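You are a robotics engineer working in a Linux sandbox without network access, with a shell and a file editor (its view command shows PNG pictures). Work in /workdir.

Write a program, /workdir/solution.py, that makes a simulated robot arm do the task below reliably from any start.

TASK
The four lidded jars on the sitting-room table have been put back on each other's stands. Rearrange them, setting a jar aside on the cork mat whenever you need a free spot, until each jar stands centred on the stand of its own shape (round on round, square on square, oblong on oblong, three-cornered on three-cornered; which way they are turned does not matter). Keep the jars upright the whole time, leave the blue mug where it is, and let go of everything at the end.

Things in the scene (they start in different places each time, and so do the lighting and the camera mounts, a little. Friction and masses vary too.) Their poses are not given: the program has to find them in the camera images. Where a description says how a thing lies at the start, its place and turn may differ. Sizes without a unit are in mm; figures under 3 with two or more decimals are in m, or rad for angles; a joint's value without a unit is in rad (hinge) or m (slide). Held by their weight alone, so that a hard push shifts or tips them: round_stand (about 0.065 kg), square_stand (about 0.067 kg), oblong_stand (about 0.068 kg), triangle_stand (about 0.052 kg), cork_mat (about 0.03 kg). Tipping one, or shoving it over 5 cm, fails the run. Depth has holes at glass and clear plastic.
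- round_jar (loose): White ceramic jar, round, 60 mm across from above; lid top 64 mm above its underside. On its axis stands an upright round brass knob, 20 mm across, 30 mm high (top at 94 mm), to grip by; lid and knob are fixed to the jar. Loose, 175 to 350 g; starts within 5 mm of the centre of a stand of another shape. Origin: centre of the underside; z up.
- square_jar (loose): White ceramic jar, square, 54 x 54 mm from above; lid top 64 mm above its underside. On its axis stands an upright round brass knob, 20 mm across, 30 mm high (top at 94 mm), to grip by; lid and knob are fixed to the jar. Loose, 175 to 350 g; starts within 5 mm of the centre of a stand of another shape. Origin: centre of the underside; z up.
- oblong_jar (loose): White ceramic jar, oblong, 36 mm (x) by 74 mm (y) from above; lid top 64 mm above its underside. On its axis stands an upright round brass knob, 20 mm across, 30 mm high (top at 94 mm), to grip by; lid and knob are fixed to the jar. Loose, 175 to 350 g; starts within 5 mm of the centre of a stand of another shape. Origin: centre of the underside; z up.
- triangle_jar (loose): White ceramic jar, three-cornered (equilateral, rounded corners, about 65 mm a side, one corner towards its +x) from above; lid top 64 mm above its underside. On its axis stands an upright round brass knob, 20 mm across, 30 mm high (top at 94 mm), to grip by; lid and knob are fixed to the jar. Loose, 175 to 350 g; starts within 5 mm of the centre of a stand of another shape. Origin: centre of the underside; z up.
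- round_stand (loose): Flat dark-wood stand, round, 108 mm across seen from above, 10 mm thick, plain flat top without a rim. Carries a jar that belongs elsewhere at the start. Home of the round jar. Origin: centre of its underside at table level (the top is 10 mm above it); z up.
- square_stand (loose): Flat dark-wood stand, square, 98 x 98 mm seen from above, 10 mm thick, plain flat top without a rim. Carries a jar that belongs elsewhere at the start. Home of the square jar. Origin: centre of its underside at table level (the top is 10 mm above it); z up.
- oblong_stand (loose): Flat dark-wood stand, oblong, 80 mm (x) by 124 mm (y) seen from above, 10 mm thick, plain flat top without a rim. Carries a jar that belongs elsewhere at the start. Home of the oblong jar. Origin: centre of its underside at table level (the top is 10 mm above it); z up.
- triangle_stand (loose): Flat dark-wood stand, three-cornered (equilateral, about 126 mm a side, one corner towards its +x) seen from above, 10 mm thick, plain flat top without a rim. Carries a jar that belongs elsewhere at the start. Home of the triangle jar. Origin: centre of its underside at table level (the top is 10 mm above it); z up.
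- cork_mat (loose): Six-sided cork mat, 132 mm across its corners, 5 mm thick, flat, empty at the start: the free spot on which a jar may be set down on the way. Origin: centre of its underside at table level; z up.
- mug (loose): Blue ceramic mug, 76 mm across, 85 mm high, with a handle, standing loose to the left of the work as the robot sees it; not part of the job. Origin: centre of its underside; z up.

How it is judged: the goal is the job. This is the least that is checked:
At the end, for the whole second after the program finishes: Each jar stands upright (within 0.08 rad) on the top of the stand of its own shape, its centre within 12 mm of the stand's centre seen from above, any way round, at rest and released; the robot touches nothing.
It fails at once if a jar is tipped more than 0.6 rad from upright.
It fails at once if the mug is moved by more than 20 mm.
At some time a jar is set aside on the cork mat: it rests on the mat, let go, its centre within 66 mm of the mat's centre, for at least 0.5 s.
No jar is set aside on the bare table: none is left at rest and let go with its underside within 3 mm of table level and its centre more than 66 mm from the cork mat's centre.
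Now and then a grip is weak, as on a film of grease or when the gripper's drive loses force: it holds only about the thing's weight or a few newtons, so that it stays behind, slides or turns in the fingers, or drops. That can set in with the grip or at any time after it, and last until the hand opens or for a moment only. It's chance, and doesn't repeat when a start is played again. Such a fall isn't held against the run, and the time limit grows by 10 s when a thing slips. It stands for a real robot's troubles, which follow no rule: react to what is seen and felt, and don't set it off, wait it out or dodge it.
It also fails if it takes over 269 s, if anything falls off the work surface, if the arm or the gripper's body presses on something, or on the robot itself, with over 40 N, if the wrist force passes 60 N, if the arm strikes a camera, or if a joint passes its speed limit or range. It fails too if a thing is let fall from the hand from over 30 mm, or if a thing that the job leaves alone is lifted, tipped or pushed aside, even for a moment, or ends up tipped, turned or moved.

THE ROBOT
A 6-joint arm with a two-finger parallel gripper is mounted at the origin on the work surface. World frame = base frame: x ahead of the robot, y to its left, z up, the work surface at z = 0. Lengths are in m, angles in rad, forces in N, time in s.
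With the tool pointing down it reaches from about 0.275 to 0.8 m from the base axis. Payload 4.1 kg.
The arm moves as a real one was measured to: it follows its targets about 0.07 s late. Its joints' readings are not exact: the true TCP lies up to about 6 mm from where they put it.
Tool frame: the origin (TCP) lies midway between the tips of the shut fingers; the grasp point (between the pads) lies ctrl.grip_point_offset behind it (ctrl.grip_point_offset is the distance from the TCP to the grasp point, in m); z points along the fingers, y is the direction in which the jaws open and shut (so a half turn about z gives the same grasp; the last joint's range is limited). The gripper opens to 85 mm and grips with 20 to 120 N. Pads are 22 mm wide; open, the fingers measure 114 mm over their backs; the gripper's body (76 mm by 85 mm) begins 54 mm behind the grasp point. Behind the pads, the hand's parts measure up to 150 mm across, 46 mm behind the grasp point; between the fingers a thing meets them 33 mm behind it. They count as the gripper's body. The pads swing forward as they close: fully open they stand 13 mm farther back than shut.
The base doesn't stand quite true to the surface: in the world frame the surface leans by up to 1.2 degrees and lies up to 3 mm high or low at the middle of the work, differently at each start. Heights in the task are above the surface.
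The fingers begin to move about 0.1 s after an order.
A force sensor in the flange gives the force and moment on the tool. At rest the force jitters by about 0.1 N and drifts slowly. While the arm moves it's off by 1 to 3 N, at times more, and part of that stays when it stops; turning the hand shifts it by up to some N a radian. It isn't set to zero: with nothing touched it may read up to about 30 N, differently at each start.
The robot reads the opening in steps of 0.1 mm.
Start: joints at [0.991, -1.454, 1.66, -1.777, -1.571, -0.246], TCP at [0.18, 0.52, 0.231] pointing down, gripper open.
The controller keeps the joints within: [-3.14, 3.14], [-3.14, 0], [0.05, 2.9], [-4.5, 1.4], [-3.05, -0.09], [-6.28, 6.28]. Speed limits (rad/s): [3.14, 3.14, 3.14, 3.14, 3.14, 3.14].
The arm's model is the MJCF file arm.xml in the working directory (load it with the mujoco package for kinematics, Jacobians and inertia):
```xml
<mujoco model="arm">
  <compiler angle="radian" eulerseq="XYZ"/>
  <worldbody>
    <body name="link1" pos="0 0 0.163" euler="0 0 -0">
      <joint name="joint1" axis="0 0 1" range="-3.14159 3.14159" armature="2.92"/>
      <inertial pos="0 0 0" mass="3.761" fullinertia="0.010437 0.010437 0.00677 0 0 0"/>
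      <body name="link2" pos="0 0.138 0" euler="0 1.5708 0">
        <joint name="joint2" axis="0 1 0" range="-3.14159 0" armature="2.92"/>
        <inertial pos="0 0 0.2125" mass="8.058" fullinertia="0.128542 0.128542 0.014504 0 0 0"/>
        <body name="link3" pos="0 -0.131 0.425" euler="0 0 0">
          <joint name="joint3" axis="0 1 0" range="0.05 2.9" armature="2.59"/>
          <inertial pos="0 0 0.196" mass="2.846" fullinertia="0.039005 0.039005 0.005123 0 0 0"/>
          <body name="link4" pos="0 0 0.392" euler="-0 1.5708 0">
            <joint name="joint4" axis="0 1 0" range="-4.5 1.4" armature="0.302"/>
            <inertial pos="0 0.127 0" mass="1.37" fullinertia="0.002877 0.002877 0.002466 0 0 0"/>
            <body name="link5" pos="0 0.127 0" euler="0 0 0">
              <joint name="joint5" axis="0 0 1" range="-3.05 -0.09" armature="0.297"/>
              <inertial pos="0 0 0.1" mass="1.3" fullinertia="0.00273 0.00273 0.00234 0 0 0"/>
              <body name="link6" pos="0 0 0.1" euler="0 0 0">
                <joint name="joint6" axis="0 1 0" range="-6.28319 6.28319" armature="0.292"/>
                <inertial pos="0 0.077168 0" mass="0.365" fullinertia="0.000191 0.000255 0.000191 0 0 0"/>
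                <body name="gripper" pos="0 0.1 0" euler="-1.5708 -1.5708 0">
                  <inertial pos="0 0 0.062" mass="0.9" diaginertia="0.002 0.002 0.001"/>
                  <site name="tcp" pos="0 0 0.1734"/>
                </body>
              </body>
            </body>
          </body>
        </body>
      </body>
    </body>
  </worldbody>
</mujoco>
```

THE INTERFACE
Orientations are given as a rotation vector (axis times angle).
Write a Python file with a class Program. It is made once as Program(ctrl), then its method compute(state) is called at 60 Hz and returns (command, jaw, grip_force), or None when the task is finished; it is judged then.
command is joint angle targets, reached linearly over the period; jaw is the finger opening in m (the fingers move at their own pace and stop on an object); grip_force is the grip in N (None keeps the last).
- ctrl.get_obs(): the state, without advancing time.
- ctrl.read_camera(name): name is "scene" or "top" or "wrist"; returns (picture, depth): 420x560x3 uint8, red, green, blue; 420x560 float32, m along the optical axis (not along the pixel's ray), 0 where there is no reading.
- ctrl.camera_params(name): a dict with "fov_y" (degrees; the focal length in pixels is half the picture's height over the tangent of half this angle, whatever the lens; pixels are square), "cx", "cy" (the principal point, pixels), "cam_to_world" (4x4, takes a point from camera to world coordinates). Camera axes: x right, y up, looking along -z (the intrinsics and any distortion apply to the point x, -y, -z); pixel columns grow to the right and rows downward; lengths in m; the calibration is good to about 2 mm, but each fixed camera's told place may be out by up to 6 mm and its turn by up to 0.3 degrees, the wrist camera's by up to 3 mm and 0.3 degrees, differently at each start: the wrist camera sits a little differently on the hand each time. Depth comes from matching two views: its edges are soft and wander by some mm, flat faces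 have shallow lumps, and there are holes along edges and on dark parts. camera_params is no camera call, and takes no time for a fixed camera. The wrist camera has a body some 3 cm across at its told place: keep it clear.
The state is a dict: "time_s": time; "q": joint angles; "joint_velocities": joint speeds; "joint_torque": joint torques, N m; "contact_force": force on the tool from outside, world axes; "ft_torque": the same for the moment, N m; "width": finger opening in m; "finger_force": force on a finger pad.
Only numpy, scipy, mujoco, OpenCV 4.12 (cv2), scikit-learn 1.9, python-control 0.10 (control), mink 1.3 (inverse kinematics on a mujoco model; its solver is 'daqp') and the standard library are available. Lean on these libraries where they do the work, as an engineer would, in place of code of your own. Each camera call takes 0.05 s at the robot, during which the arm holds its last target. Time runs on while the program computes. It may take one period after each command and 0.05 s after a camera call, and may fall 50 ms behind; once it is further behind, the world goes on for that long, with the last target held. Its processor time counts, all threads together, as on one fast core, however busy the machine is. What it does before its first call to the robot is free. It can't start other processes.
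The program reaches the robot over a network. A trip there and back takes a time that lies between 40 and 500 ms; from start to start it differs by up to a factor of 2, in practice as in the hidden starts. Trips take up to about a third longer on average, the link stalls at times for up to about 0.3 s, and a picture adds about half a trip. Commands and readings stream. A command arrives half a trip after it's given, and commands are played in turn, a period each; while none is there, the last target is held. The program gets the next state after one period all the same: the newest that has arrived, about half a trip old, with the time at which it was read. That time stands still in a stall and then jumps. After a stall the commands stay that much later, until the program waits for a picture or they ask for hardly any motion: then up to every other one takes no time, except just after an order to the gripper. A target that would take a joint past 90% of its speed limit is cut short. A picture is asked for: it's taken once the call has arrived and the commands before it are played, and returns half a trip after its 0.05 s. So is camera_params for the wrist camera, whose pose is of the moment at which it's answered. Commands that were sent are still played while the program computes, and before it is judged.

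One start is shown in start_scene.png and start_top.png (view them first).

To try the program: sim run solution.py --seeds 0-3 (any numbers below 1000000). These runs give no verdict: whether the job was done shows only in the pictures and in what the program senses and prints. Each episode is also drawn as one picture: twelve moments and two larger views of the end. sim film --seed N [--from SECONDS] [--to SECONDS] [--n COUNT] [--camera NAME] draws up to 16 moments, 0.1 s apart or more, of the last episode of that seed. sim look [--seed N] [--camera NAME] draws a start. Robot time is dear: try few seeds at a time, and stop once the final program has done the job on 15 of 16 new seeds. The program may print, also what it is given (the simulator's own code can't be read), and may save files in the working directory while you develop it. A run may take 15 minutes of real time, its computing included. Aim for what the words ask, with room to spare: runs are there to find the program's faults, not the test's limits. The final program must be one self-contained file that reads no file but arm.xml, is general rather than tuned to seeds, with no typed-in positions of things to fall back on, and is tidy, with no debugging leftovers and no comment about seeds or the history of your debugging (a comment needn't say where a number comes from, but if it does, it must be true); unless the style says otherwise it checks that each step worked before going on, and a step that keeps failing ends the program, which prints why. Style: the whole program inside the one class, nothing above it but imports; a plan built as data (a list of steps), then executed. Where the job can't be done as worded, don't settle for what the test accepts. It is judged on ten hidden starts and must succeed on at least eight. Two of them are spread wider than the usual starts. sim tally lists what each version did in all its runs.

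View /workdir/start_scene.png

View /workdir/start_top.png

```bash
cd /workdir; ls -la; cat arm.xml | head -5; sim --help; nproc
```

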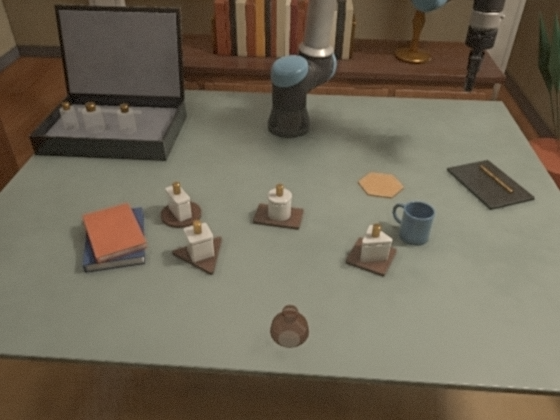

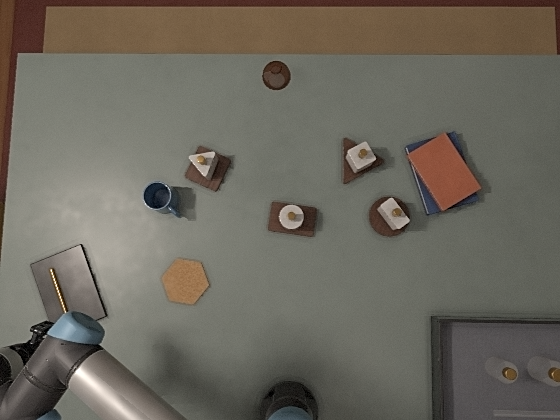

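```text
total 608
drwxr-xr-x  3 agent agent   4096 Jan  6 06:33 .
drwxr-xr-x 23 root  root    4096 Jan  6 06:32 ..
-rw-r--r--  1 agent agent   1908 Jan  1  1970 arm.xml
drwxr-xr-x  2 agent agent   4096 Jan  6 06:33 pics
-rw-r--r--  1 agent agent 301533 Jan  1  1970 start_scene.png
-rw-r--r--  1 agent agent 301352 Jan  1  1970 start_top.png
<mujoco model="arm">
  <compiler angle="radian" eulerseq="XYZ"/>
  <worldbody>
    <body name="link1" pos="0 0 0.163" euler="0 0 -0">
      <joint name="joint1" axis="0 0 1" range="-3.14159 3.14159" armature="2.92"/>
usage: sim [-h] {run,look,film,tally} ...

positional arguments:
  {run,look,film,tally}

options:
  -h, --help            show this help message and exit
4
```

```bash
cd /workdir; for c in run look film tally; do sim $c --help; done; ls pics; which sim; python -c "import mujoco,cv2,scipy;print(mujoco.__version__,cv2.__version__,scipy.__version__)"; python -c "import matplotlib; print('mpl')"
```

```bash
cd /workdir; for s in 1 2 3 4 5 6; do sim look --seed $s --camera top; done; sim look --seed 1 --camera wrist; ls pics
```

```text
usage: sim run [-h] [--seeds SEEDS] [--film] program

positional arguments:
  program

options:
  -h, --help     show this help message and exit
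  --seeds SEEDS
  --film
usage: sim look [-h] [--seed SEED] [--camera CAMERA]

options:
  -h, --help       show this help message and exit
  --seed SEED
  --camera CAMERA
usage: sim film [-h] [--seed SEED] [--from START] [--to STOP] [--n N]
                [--camera CAMERA]

options:
  -h, --help       show this help message and exit
  --seed SEED
  --from START
  --to STOP
  --n N
  --camera CAMERA
usage: sim tally [-h] [program]

positional arguments:
  program

options:
  -h, --help  show this help message and exit
/bin/sim
3.10.0 4.12.0 1.16.1
mpl
```

```text
picture: /workdir/pics/look_1.png
picture: /workdir/pics/look_2.png
picture: /workdir/pics/look_3.png
picture: /workdir/pics/look_4.png
picture: /workdir/pics/look_5.png
picture: /workdir/pics/look_6.png
picture: /workdir/pics/look_7.png
look_1.png
look_2.png
look_3.png
look_4.png
look_5.png
look_6.png
look_7.png
```

```bash
cd /workdir; python -c "
import cv2,numpy as np
I=[cv2.imread(f'pics/look_{i}.png') for i in range(1,8)]
print([i.shape for i in I])
cv2.imwrite('m.png',np.vstack([np.hstack(I[:3]),np.hstack(I[3:6])]))"
```

View /workdir/m.png

View /workdir/pics/look_7.png

```text
[(420, 560, 3), (420, 560, 3), (420, 560, 3), (420, 560, 3), (420, 560, 3), (420, 560, 3), (420, 560, 3)]
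```

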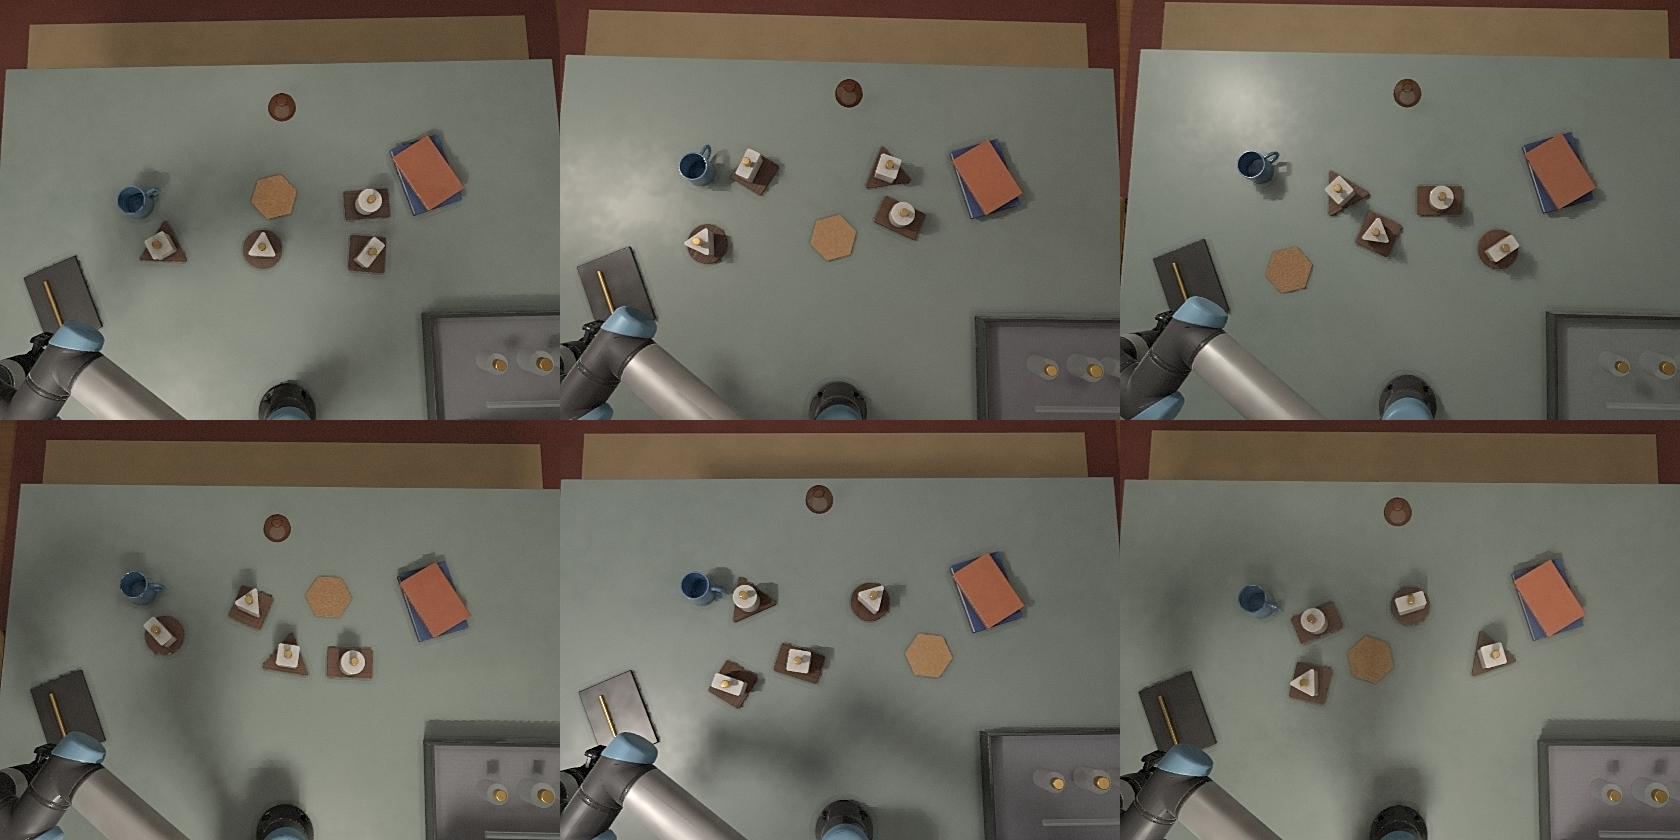

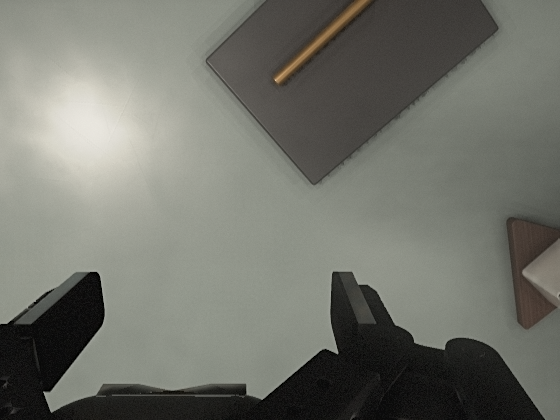

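```bash
mkdir -p /workdir/data; cd /workdir; cat > probe0.py <<'E'
import numpy as np, pickle, time, os
class Program:
    def __init__(s, ctrl):
        s.c=ctrl; s.n=0
        print([a for a in dir(ctrl) if not a.startswith('_')], ctrl.grip_point_offset)
    def compute(s, st):
        d={'st':st}
        print(st)
        for n in ('top','scene','wrist'):
            t=s.c.get_obs()['time_s']
            d[n]=s.c.read_camera(n)+(s.c.camera_params(n),)
            print(n,d[n][2],t,s.c.get_obs()['time_s'])
        pickle.dump(d,open(f'data/p0_{time.time():.3f}.pk','wb'))
        return None
E
sim run probe0.py --seeds 1-3; ls data
```

```text
seed 1: ran (3.18 s)
  peaks (forces smoothed over 0.04 s; joint_speed as a share of its limit): {'wrist_N': 0.02, 'joint_speed': 0.0}
  printed:
    ['PlanningError', 'camera_params', 'get_obs', 'grip_point_offset', 'read_camera'] 0.0187
    {'time_s': 0.0, 'q': array([ 0.9909  , -1.4535  ,  1.659996, -1.777308, -1.5708  , -0.246096]), 'joint_velocities': array([-0.00036811,  0.00060899, -0.00290378,  0.00030676,  0.00308747,
            0.00256428]), 'joint_torque': array([-5.20007227e-01, -2.75122396e+01, -2.26757998e+01, -2.54006241e+00,
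           -3.08636592e-03,  2.34654091e-02]), 'contact_force': array([ 0.95839782, -6.71657565, -2.96806191]), 'ft_torque': array([-0.07055981,  0.0268171 , -0.07524611]), 'finger_force': 0.0, 'width': 0.085344}
    top {'fov_y': 47.92551733430284, 'cx': 281.32781685755043, 'cy': 216.45112167698244, 'cam_to_world': array([[-2.03818710e-02,  9.92577125e-01, -1.19896751e-01,
             3.57200391e-01],
           [-9.99791480e-01, -2.03853219e-02,  1.19783716e-03,
             1.23676137e-02],
           [-1.25518809e-03,  1.19896164e-01,  9.92785644e-01,
             1.30654953e+00],
           [ 0.00000000e+00,  0.00000000e+00,  0.00000000e+00,
             1.00000000e+00]])} 0.0 0.3583
    scene {'fov_y': 45.76168534243935, 'cx': 276.3515855710328, 'cy': 208.7913388333735, 'cam_to_world': array([[-0.02720799, -0.58841713,  0.80809963,  1.55592745],
           [ 0.99961263, -0.02075199,  0.01854552,  0.04248751],
           [ 0.00585717,  0.80829118,  0.58875381,  0.79594292],
           [ 0.        ,  0.        ,  0.        ,  1.        ]])} 0.3583 0.85
    wrist {'fov_y': 57.783552951699406, 'cx': 274.49360298449835, 'cy': 209.2252893602823, 'cam_to_world': array([[ 9.44687432e-01,  3.16286119e-01,  8.67683530e-02,
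             2.21341836e-01],
           [-3.27971765e-01,  9.11366508e-01,  2.48687775e-01,
             5.76634685e-01],
           [-4.21279648e-04, -2.63389786e-01,  9.64689403e-01,
             3.73554799e-01],
           [ 0.00000000e+00,  0.00000000e+00,  0.00000000e+00,
             1.00000000e+00]])} 0.85 1.725
seed 2: ran (3.26 s)
  peaks (forces smoothed over 0.04 s; joint_speed as a share of its limit): {'wrist_N': 0.02, 'joint_speed': 0.0}
  printed:
    ['PlanningError', 'camera_params', 'get_obs', 'grip_point_offset', 'read_camera'] 0.0187
    {'time_s': 0.0, 'q': array([ 0.9909  , -1.4535  ,  1.660008, -1.777296, -1.5708  , -0.246096]), 'joint_velocities': array([-0.0007813 , -0.00120405,  0.00147629,  0.00168794,  0.00198684,
           -0.00238002]), 'joint_torque': array([ 9.71733080e-02, -2.84484403e+01, -2.25486039e+01, -2.50558810e+00,
           -1.46249948e-02, -1.80881731e-02]), 'contact_force': array([-0.27846179, -2.42215989, -9.90718774]), 'ft_torque': array([ 0.08075263,  0.13731047, -0.0350788 ]), 'finger_force': 0.0, 'width': 0.085344}
    top {'fov_y': 47.92551733430284, 'cx': 281.32781685755043, 'cy': 216.45112167698244, 'cam_to_world': array([[ 0.01202425,  0.9905999 , -0.13626172,  0.34223178],
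           [-0.99986884,  0.01339001,  0.00911094,  0.00922831],
           [ 0.01084984,  0.13613429,  0.99063098,  1.30983913],
           [ 0.        ,  0.        ,  0.        ,  1.        ]])} 0.0 0.3417
    scene {'fov_y': 45.76168534243935, 'cx': 276.3515855710328, 'cy': 208.7913388333735, 'cam_to_world': array([[-0.05509524, -0.61376269,  0.78756579,  1.55516741],
           [ 0.99846633, -0.029575  ,  0.04680081,  0.06120533],
           [-0.00543233,  0.78893643,  0.61445082,  0.83892167],
           [ 0.        ,  0.        ,  0.        ,  1.        ]])} 0.3417 0.8667
    wrist {'fov_y': 57.783552951699406, 'cx': 274.49360298449835, 'cy': 209.2252893602823, 'cam_to_world': array([[ 9.44687423e-01,  3.16286138e-01,  8.67683766e-02,
             2.21339347e-01],
           [-3.27971790e-01,  9.11366546e-01,  2.48687602e-01,
             5.76636458e-01],
           [-4.21354372e-04, -2.63389630e-01,  9.64689445e-01,
             3.73552837e-01],
           [ 0.00000000e+00,  0.00000000e+00,  0.00000000e+00,
             1.00000000e+00]])} 0.8667 1.725
seed 3: ran (4.13 s)
  peaks (forces smoothed over 0.04 s; joint_speed as a share of its limit): {'wrist_N': 0.02, 'joint_speed': 0.0}
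  printed:
    ['PlanningError', 'camera_params', 'get_obs', 'grip_point_offset', 'read_camera'] 0.0187
    {'time_s': 0.0, 'q': array([ 0.9909  , -1.4535  ,  1.659996, -1.777296, -1.5708  , -0.246096]), 'joint_velocities': array([-0.00153908,  0.00154258,  0.00024992,  0.00217558, -0.00088469,
           -0.00156428]), 'joint_torque': array([ 6.18339486e-01, -2.85671106e+01, -2.25388646e+01, -2.47343441e+00,
            2.66749301e-02, -3.57258676e-03]), 'contact_force': array([3.29355915, 0.10364641, 0.53588787]), 'ft_torque': array([ 0.00094051, -0.04392787, -0.01946595]), 'finger_force': 0.0, 'width': 0.085344}
    top {'fov_y': 47.92551733430284, 'cx': 281.32781685755043, 'cy': 216.45112167698244, 'cam_to_world': array([[ 0.02348418,  0.99182262, -0.12544478,  0.33498094],
           [-0.999655  ,  0.02182047, -0.01462031,  0.0038883 ],
           [-0.01176349,  0.12574485,  0.99199287,  1.30401687],
           [ 0.        ,  0.        ,  0.        ,  1.        ]])} 0.0 0.5417
    scene {'fov_y': 45.76168534243935, 'cx': 276.3515855710328, 'cy': 208.7913388333735, 'cam_to_world': array([[-0.05027046, -0.62911299,  0.77568662,  1.5411384 ],
           [ 0.99873419, -0.03034001,  0.0401187 ,  0.05112113],
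           [-0.00170485,  0.77672153,  0.62984186,  0.85581029],
           [ 0.        ,  0.        ,  0.        ,  1.        ]])} 0.5417 1.2667
    wrist {'fov_y': 57.783552951699406, 'cx': 274.49360298449835, 'cy': 209.2252893602823, 'cam_to_world': array([[ 9.44687320e-01,  3.16286412e-01,  8.67685048e-02,
             2.21341894e-01],
           [-3.27972088e-01,  9.11366400e-01,  2.48687745e-01,
             5.76635236e-01],
           [-4.21345017e-04, -2.63389807e-01,  9.64689397e-01,
             3.73555233e-01],
           [ 0.00000000e+00,  0.00000000e+00,  0.00000000e+00,
             1.00000000e+00]])} 1.2667 2.6
3 run
p0_1799217254.503.pk
p0_1799217254.589.pk
p0_1799217254.749.pk
```

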